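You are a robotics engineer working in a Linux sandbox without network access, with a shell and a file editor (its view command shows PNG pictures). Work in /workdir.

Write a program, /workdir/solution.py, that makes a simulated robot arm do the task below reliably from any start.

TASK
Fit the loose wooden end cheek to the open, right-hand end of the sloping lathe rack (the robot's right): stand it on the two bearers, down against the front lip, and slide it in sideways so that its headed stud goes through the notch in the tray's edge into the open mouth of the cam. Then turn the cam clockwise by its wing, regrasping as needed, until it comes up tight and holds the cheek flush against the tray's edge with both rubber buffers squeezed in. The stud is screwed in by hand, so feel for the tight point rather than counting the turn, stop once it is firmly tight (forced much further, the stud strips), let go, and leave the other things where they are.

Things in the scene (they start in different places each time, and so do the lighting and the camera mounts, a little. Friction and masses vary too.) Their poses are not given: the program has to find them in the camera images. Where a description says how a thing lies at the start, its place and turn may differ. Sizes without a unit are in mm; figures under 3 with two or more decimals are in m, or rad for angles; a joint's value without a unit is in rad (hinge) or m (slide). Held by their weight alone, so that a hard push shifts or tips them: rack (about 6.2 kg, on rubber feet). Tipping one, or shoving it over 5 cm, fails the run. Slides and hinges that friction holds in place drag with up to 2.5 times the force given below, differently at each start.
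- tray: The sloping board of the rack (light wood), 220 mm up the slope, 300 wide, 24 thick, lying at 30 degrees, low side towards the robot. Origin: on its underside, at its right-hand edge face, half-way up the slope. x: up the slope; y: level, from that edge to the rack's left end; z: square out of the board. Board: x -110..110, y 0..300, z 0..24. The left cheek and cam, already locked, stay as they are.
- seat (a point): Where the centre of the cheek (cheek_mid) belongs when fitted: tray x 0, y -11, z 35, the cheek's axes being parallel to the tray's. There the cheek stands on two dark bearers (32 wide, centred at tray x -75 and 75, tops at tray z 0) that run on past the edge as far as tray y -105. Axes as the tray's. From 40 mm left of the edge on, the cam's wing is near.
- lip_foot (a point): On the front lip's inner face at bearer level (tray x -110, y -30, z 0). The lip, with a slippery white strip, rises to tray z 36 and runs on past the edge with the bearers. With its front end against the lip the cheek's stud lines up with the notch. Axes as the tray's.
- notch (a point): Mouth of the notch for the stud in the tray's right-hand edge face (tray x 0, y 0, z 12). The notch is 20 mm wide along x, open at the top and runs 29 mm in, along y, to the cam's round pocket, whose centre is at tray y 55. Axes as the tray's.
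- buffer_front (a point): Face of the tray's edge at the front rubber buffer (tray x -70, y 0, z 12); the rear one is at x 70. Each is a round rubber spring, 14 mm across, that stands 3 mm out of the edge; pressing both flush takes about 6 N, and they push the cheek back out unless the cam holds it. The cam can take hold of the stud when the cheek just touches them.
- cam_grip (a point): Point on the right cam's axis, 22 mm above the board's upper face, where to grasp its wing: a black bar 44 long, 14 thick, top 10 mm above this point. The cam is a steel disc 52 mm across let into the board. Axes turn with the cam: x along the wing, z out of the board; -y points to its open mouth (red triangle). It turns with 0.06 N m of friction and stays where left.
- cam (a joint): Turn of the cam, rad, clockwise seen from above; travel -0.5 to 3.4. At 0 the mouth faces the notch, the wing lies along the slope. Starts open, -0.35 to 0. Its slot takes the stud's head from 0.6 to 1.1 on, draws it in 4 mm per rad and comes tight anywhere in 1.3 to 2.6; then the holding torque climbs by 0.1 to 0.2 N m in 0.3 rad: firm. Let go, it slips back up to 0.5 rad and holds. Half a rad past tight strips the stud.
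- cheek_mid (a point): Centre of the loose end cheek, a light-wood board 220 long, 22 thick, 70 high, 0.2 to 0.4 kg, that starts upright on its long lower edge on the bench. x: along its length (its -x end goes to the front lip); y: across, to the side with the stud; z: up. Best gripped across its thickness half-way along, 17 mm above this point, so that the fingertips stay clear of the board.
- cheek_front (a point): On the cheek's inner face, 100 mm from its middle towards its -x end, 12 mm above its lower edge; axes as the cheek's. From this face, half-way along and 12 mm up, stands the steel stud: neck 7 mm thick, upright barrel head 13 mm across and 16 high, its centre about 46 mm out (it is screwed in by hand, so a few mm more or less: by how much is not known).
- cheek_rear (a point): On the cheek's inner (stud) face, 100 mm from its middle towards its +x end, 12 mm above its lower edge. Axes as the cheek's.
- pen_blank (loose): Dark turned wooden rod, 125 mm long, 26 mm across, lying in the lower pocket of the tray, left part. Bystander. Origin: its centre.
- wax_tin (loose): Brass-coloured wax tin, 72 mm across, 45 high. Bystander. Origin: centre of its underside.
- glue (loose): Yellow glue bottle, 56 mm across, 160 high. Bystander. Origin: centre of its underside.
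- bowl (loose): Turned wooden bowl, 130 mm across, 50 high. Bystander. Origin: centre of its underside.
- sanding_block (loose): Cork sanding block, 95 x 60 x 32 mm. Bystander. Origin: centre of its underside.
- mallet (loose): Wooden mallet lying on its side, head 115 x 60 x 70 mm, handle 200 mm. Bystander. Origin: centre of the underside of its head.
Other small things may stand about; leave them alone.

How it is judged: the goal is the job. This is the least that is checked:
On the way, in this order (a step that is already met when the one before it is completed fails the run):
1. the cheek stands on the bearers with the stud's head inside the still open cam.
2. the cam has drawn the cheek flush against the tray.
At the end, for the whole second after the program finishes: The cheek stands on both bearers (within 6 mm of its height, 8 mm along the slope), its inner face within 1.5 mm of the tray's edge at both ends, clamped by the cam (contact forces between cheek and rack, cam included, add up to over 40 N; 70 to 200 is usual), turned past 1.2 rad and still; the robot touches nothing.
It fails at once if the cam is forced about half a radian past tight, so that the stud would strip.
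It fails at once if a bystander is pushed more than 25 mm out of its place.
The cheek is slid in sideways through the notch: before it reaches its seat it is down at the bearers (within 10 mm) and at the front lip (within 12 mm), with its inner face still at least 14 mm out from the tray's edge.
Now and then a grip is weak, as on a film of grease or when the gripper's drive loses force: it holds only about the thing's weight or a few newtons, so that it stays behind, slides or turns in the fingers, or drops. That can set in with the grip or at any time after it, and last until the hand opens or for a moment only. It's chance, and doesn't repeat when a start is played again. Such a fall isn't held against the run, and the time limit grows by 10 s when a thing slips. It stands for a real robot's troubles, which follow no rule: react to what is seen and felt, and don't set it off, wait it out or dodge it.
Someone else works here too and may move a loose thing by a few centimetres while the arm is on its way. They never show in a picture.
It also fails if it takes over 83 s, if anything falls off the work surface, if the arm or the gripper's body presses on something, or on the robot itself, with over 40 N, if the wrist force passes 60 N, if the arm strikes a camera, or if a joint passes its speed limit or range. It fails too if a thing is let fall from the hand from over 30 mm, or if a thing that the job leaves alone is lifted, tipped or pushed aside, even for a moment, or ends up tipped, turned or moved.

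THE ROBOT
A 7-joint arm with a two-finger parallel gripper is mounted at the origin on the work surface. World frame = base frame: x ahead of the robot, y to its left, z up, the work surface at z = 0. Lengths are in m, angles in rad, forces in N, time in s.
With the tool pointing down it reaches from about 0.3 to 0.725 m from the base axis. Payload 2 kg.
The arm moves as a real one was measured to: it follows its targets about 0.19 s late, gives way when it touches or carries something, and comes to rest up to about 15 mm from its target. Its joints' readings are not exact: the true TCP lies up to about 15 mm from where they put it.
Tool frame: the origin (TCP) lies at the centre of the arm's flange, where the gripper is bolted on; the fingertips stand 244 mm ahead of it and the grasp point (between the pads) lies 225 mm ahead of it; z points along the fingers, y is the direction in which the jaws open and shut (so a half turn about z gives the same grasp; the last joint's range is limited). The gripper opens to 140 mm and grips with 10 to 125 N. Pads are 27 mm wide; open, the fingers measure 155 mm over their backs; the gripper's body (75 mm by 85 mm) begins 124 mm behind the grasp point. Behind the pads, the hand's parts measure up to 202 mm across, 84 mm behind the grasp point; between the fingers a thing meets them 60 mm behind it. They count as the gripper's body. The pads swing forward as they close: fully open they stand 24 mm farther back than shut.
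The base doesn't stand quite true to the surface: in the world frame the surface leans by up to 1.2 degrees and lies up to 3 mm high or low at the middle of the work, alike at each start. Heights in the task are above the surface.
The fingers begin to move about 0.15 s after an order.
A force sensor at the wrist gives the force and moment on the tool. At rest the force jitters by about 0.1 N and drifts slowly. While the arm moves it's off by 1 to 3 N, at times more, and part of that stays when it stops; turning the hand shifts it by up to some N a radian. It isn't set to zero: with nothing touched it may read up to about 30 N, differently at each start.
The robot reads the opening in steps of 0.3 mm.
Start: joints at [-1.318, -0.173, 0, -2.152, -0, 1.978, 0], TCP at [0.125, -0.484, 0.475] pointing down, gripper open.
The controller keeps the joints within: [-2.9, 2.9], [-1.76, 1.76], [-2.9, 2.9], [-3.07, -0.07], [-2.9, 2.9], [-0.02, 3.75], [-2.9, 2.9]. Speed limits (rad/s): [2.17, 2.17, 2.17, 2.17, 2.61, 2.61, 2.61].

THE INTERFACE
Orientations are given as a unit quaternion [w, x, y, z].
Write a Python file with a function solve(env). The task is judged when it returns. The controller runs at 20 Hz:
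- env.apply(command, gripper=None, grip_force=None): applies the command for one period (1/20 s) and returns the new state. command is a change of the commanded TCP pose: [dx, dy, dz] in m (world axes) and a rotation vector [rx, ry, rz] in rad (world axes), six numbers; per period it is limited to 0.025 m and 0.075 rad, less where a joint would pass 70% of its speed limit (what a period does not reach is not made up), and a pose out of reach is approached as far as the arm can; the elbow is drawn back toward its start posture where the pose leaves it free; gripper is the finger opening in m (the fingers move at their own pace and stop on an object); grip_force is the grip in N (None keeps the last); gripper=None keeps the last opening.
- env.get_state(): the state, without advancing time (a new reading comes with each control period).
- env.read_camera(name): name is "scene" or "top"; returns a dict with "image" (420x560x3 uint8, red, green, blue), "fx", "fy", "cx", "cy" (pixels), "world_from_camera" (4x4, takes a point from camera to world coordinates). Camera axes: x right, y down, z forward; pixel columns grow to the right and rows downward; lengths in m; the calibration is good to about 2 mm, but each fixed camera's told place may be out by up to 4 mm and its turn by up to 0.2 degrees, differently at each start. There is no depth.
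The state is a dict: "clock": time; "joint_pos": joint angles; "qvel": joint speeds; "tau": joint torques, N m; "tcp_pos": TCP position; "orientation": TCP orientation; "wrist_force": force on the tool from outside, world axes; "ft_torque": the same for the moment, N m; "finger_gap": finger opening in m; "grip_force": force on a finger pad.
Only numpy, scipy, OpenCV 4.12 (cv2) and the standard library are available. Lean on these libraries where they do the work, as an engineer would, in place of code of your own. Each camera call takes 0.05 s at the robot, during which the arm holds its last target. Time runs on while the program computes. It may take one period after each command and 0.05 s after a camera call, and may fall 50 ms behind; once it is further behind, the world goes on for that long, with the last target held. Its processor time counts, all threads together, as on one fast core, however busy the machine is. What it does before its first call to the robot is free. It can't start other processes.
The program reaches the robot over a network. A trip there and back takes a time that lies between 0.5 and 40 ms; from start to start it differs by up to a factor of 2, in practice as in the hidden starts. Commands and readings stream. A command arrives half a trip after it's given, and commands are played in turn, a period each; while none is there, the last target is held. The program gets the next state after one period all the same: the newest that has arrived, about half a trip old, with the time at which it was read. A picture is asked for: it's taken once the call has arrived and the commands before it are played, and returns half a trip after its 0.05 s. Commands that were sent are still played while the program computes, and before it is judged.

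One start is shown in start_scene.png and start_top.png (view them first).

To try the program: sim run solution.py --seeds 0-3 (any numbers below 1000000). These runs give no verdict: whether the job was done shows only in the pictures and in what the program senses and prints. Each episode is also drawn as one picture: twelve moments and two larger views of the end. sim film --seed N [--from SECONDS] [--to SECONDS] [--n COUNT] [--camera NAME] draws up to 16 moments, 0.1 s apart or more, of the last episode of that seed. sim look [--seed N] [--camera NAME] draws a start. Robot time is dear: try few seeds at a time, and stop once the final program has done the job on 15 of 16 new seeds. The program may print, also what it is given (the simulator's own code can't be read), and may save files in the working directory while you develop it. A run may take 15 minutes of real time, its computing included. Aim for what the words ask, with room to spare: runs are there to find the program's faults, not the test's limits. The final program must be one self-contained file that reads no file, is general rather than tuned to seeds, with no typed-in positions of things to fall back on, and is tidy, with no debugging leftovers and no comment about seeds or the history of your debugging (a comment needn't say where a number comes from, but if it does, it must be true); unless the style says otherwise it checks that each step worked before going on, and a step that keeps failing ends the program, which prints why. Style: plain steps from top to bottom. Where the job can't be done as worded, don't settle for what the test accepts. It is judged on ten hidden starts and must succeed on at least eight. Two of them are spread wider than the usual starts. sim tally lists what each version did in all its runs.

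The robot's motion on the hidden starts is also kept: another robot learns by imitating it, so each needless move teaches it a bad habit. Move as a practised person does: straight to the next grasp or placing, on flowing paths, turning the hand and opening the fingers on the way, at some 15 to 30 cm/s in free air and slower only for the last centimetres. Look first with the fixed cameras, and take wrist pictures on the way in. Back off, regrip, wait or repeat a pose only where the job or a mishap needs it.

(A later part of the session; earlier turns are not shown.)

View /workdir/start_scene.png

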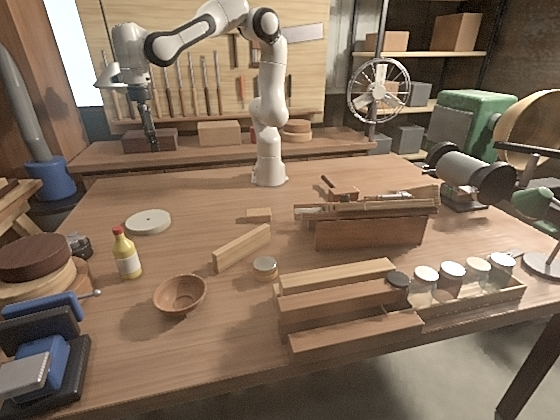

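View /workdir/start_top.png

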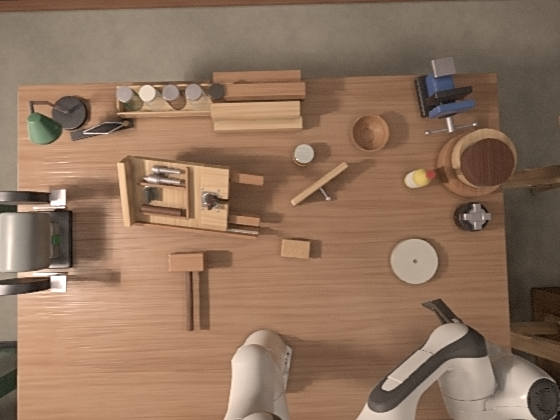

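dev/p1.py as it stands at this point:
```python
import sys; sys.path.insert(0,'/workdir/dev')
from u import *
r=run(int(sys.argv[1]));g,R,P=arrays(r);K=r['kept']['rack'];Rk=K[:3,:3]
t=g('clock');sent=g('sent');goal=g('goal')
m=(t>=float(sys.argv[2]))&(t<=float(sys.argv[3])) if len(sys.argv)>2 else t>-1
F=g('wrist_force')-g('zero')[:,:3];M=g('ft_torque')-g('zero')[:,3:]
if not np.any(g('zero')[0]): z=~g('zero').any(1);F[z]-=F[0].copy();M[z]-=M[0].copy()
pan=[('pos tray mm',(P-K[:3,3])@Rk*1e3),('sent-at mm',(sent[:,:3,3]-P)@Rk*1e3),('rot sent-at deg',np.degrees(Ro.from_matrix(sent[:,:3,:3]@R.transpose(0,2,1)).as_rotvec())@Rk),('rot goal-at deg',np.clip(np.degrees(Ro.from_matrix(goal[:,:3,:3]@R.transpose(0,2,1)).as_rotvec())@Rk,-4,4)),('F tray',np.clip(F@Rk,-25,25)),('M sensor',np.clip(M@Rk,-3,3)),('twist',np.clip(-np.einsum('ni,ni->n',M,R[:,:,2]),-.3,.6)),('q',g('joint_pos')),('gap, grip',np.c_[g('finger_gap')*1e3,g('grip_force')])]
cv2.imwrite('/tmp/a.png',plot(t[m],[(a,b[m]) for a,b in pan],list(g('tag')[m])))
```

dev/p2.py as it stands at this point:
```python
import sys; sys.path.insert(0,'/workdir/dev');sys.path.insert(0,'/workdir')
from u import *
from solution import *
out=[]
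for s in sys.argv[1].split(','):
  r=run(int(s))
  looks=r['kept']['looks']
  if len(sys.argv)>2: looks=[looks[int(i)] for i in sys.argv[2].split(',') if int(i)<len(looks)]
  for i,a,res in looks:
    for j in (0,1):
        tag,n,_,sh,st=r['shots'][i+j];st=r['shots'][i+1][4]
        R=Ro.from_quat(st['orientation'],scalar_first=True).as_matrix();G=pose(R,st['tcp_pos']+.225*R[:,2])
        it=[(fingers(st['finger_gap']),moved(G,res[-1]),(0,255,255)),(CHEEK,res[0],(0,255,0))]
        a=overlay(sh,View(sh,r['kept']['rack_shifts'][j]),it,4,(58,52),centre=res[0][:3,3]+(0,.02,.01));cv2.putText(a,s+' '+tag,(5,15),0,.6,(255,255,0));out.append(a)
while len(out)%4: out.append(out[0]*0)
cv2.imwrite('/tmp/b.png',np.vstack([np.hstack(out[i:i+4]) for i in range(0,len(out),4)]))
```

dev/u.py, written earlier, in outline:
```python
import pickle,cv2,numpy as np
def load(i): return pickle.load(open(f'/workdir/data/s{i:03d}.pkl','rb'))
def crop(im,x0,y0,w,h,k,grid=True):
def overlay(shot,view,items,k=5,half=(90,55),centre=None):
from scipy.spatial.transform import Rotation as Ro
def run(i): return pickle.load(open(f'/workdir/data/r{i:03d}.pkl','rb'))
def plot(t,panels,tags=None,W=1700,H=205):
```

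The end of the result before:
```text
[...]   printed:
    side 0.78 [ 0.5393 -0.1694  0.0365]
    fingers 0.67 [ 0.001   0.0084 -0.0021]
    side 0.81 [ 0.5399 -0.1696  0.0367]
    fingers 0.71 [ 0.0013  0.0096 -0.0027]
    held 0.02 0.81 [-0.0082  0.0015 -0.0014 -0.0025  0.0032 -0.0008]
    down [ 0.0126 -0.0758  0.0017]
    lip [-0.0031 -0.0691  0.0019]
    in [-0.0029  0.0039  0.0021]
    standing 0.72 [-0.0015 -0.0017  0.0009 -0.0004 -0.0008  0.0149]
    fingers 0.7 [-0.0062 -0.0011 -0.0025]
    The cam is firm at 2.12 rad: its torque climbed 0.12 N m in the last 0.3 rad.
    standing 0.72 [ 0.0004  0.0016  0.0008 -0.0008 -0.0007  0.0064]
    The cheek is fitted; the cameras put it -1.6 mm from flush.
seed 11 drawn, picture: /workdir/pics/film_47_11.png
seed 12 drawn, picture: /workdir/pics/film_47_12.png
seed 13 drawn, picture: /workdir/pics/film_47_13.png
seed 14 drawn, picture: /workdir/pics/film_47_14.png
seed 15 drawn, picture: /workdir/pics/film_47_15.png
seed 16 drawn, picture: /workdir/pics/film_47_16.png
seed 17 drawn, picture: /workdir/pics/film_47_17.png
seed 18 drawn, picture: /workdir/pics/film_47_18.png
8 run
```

```bash
cd /workdir; python3 dev/p1.py 11 7 25; python3 dev/p2.py 11,13 0,1,2,3
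```

View /tmp/a.png

View /tmp/b.png

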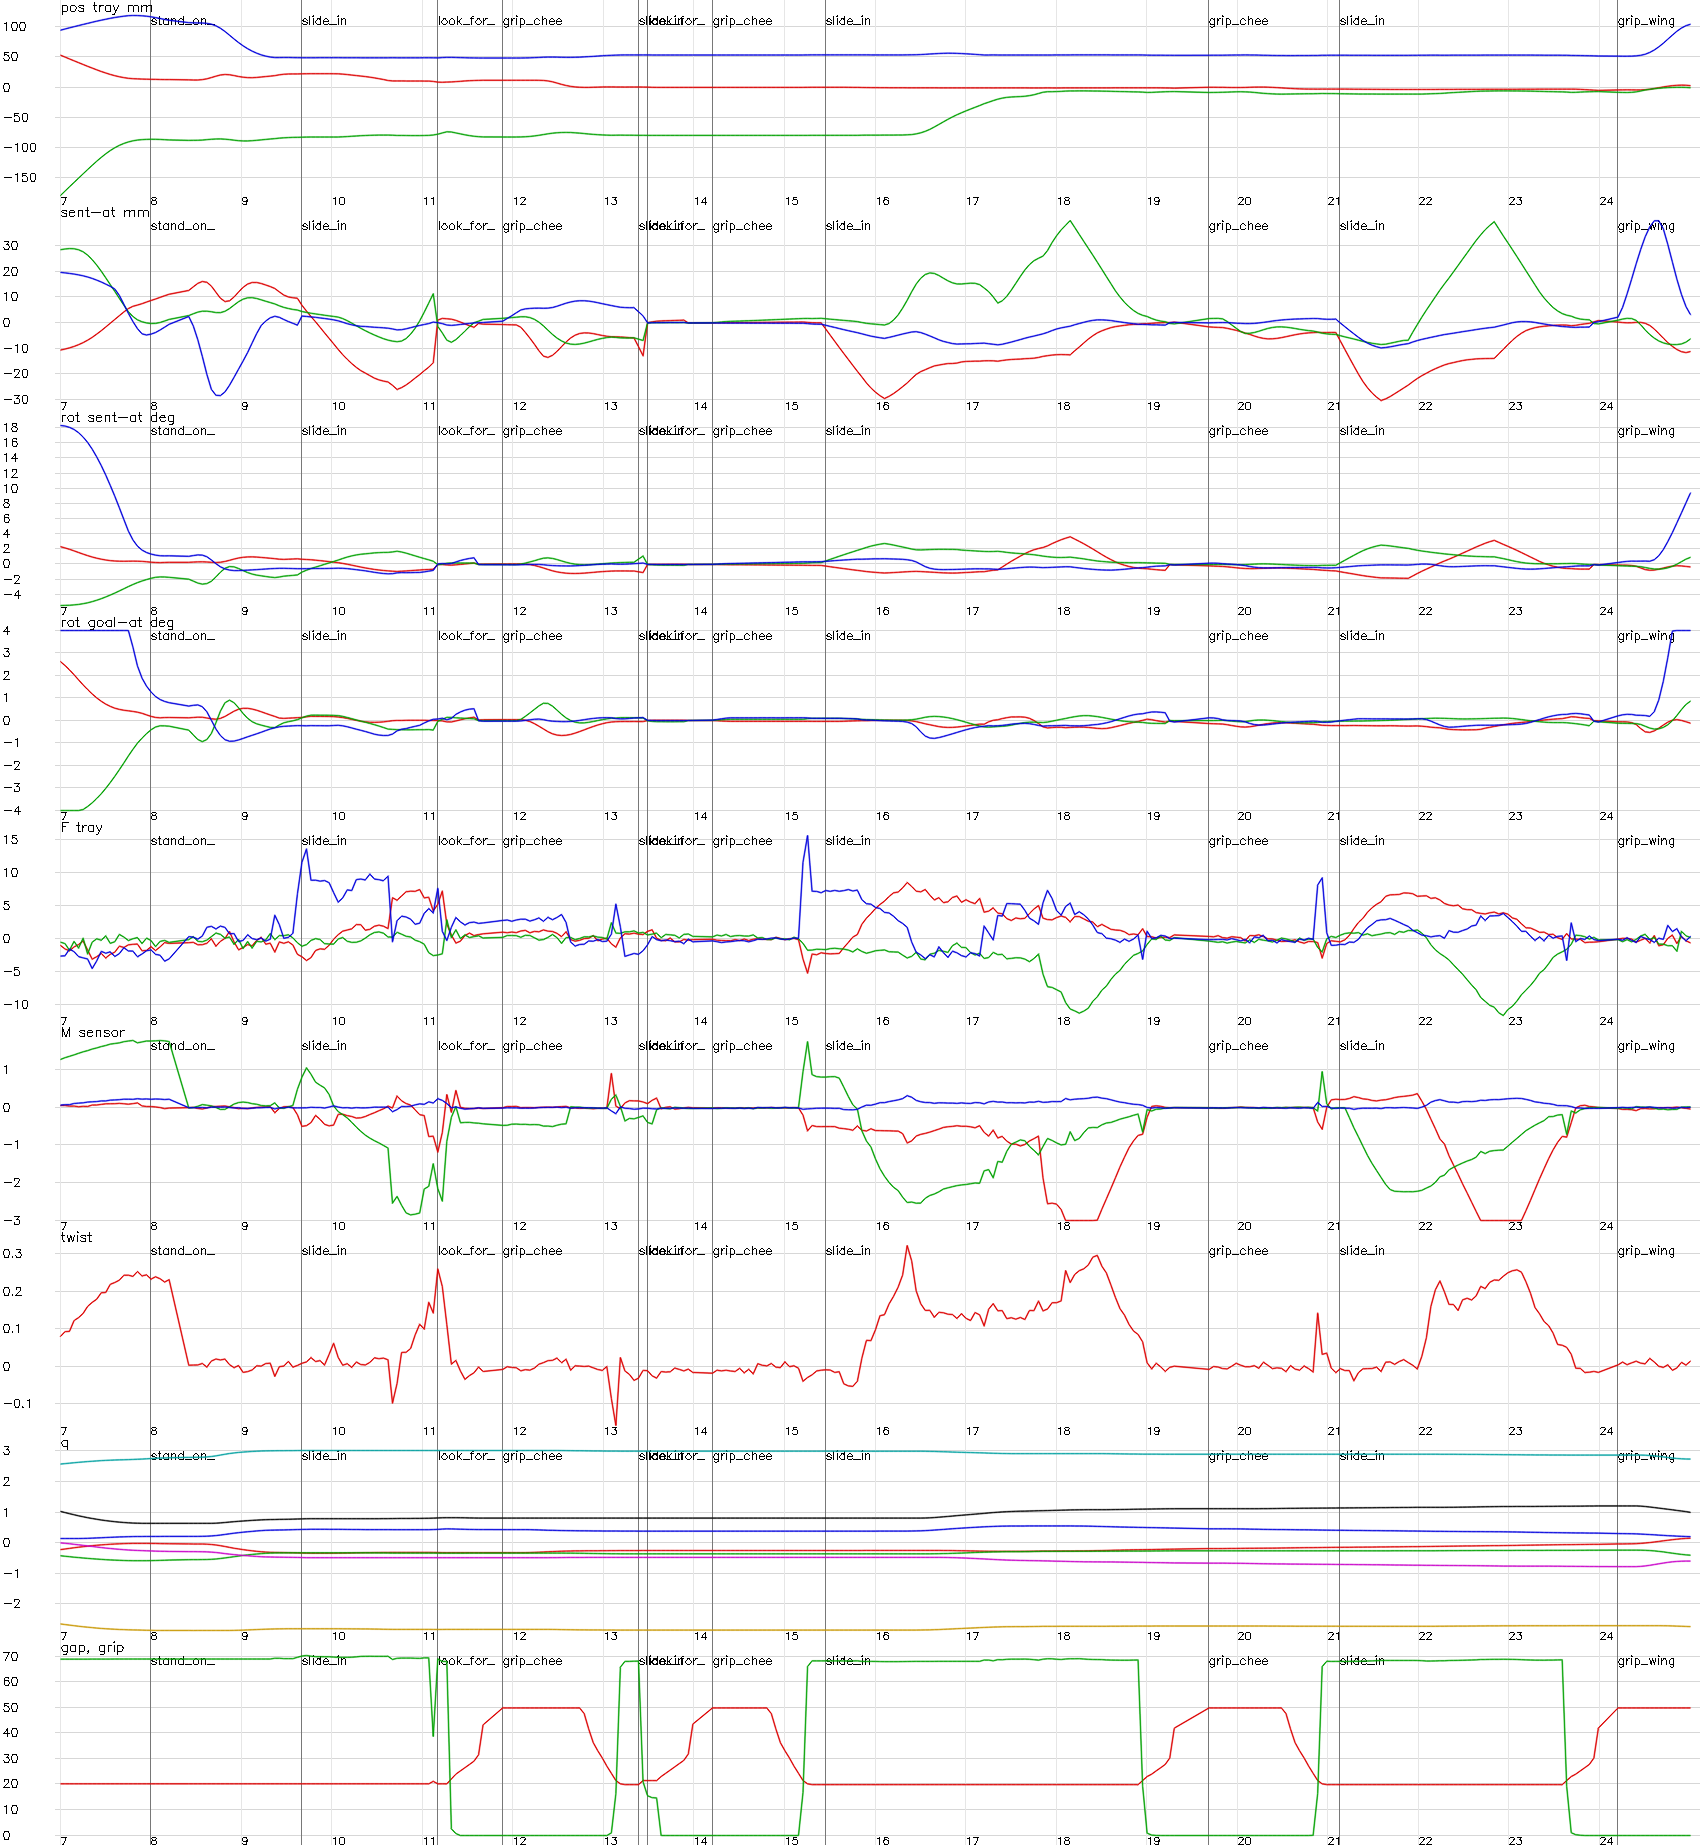

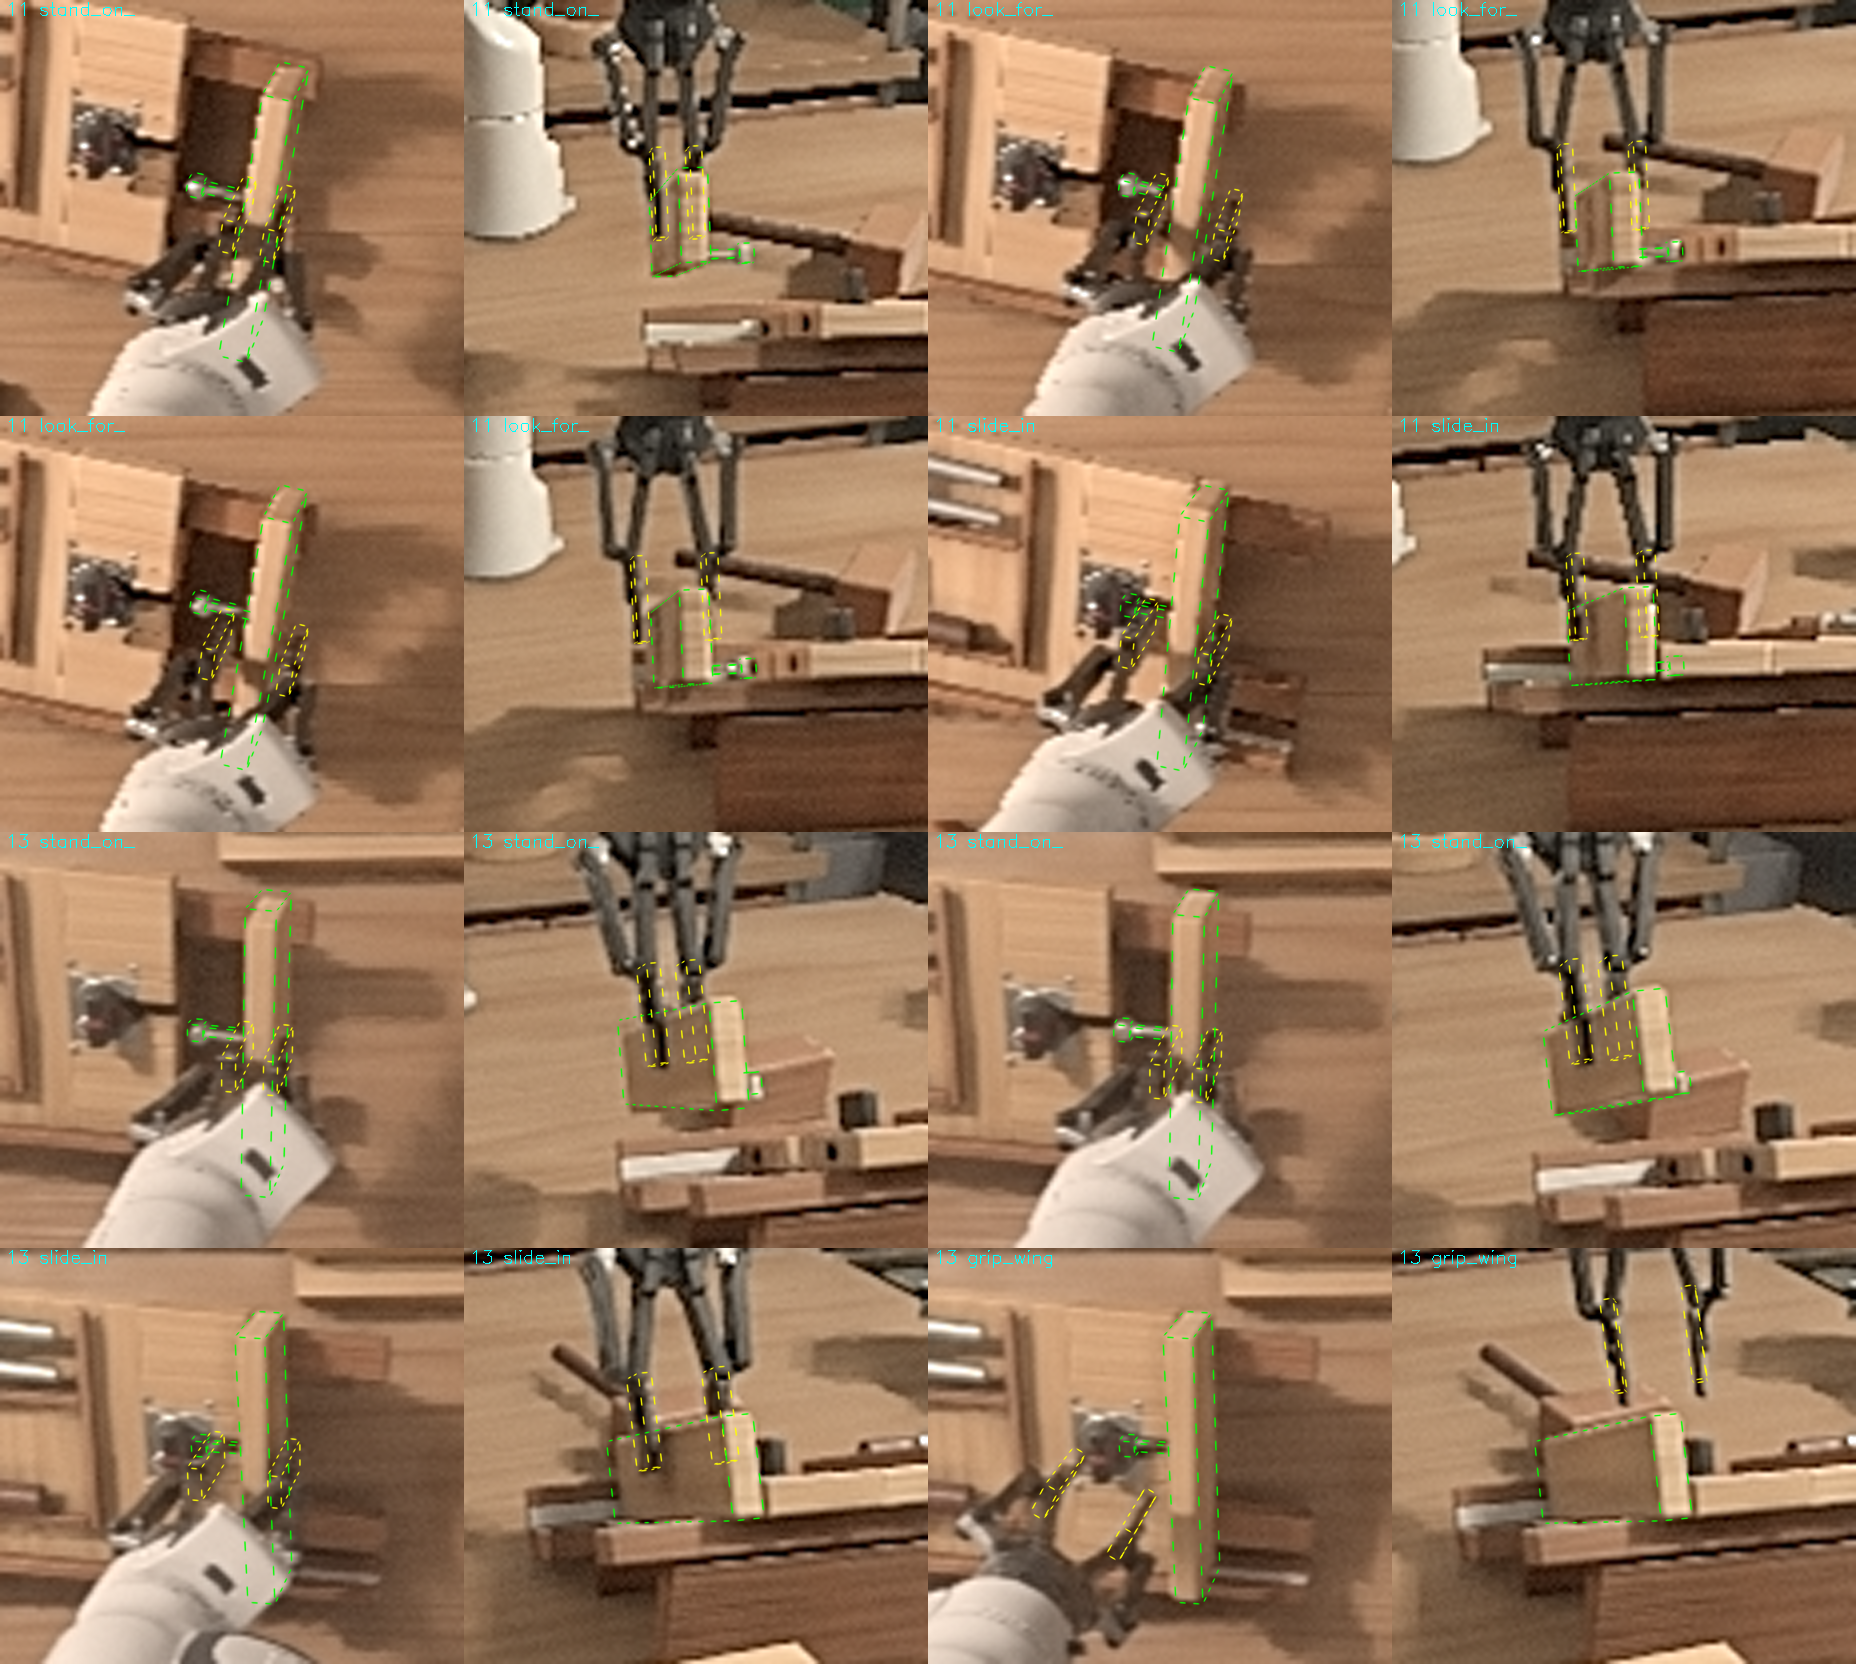

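```bash
cd /workdir; python3 - <<'E'
import sys; sys.path.insert(0,'dev')
from u import *
np.set_printoptions(precision=1,suppress=True,linewidth=220)
for s in [914,915,916]+list(range(7,19)):
    r=run(s);g,R,P=arrays(r);G=g('grip_force');tag=g('tag');gap=g('finger_gap')*1e3;o=[]
    for n in('carry_to_','stand_on_','slide_in','tighten_c'):
        m=np.flatnonzero((tag==n)&(g('c_gripper')==0))
        o.append('%s base %.1f min %.1f gap %.1f-%.1f'%(n[:5],G[m[0]-1],G[m].min(),gap[m].min(),gap[m].max()))
    print(s,' | '.join(o))
r=run(13);g,R,P=arrays(r);i=np.argmax(g('tag')=='carry_to_');print(g('grip_force')[i-6:i+22],(P[i-6:i+22,2]*1e3))
r=run(10);g,R,P=arrays(r);i=np.argmax(g('tag')=='slide_in');print(g('grip_force')[i-6:i+14])
E
```

```text
914 carry base 70.0 min 69.6 gap 19.9-19.9 | stand base 69.6 min 69.6 gap 19.9-19.9 | slide base 70.5 min 68.2 gap 19.9-20.2 | tight base 68.2 min 67.9 gap 11.4-11.4
915 carry base 69.8 min 69.4 gap 19.9-19.9 | stand base 69.5 min 69.5 gap 19.9-19.9 | slide base 70.0 min 69.5 gap 19.9-19.9 | tight base 69.4 min 68.4 gap 11.4-11.4
916 carry base 69.9 min 69.5 gap 20.2-20.2 | stand base 69.5 min 69.5 gap 20.2-20.2 | slide base 71.1 min 68.9 gap 20.2-20.2 | tight base 68.2 min 67.9 gap 10.7-10.7
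7 carry base 70.0 min 69.6 gap 20.2-20.2 | stand base 69.6 min 69.6 gap 20.2-20.2 | slide base 70.4 min 68.6 gap 20.2-20.2 | tight base 68.3 min 68.1 gap 11.1-11.1
8 carry base 69.5 min 69.1 gap 20.2-20.2 | stand base 69.1 min 69.1 gap 20.2-20.2 | slide base 69.6 min 69.2 gap 20.2-20.2 | tight base 68.3 min 68.1 gap 11.4-11.4
9 carry base 68.3 min 68.2 gap 19.9-19.9 | stand base 68.3 min 68.3 gap 19.9-19.9 | slide base 68.9 min 68.3 gap 19.9-19.9 | tight base 67.9 min 67.9 gap 11.4-11.4
10 carry base 68.4 min 68.2 gap 20.2-20.2 | stand base 68.2 min 68.2 gap 20.2-20.2 | slide base 68.6 min 57.8 gap 19.9-20.2 | tight base 68.0 min 67.9 gap 10.7-10.7
11 carry base 69.4 min 69.0 gap 20.2-20.2 | stand base 69.1 min 69.1 gap 20.2-20.2 | slide base 69.8 min 21.0 gap 19.9-21.5 | tight base 68.4 min 68.0 gap 11.4-11.4
12 carry base 69.9 min 69.7 gap 19.9-19.9 | stand base 69.8 min 69.8 gap 19.9-19.9 | slide base 70.2 min 69.6 gap 19.9-19.9 | tight base 68.3 min 68.0 gap 11.4-11.4
13 carry base 70.1 min 20.7 gap 19.9-21.5 | stand base 69.9 min 69.9 gap 19.9-20.2 | slide base 70.8 min 70.0 gap 19.9-20.2 | tight base 70.3 min 67.9 gap 11.4-11.4
14 carry base 70.3 min 69.8 gap 19.9-19.9 | stand base 69.9 min 69.9 gap 19.9-19.9 | slide base 70.6 min 69.9 gap 19.9-19.9 | tight base 68.0 min 67.8 gap 11.1-11.1
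15 carry base 70.3 min 56.6 gap 19.9-20.5 | stand base 71.9 min 71.9 gap 19.9-19.9 | slide base 72.3 min 71.7 gap 19.9-19.9 | tight base 68.1 min 67.9 gap 11.1-11.1
16 carry base 69.6 min 69.3 gap 20.2-20.2 | stand base 69.3 min 69.3 gap 20.2-20.2 | slide base 69.7 min 69.5 gap 20.2-20.2 | tight base 68.1 min 67.9 gap 11.1-11.1
17 carry base 68.9 min 68.6 gap 20.2-20.2 | stand base 68.6 min 68.6 gap 20.2-20.2 | slide base 69.4 min 68.5 gap 20.2-20.5 | tight base 68.0 min 67.9 gap 11.4-11.4
18 carry base 69.7 min 69.5 gap 19.9-19.9 | stand base 69.5 min 69.5 gap 19.9-19.9 | slide base 70.6 min 69.5 gap 19.9-19.9 | tight base 68.5 min 68.4 gap 10.7-10.7
[ 0.   5.7 58.4 69.7 70.2 70.1 48.7 23.7 21.2 20.8 20.8 20.8 20.7 20.7 20.7 20.7 20.7 20.7 20.7 20.9  0.   0.   0.   0.   0.   0.   0.   0. ] [56.1 56.3 56.7 56.8 56.7 56.7 56.7 56.6 56.6 56.6 56.6 56.6 56.6 56.6 56.6 56.6 56.6 56.6 56.6 56.6 56.5 56.4 56.3 56.2 56.2 56.1 56.1 56. ]
[68.2 68.2 68.2 68.4 68.5 68.6 68.6 67.8 65.4 65.6 65.6 65.7 65.8 65.9 66.1 61.9 57.8 57.2 57.1 56.9]
```

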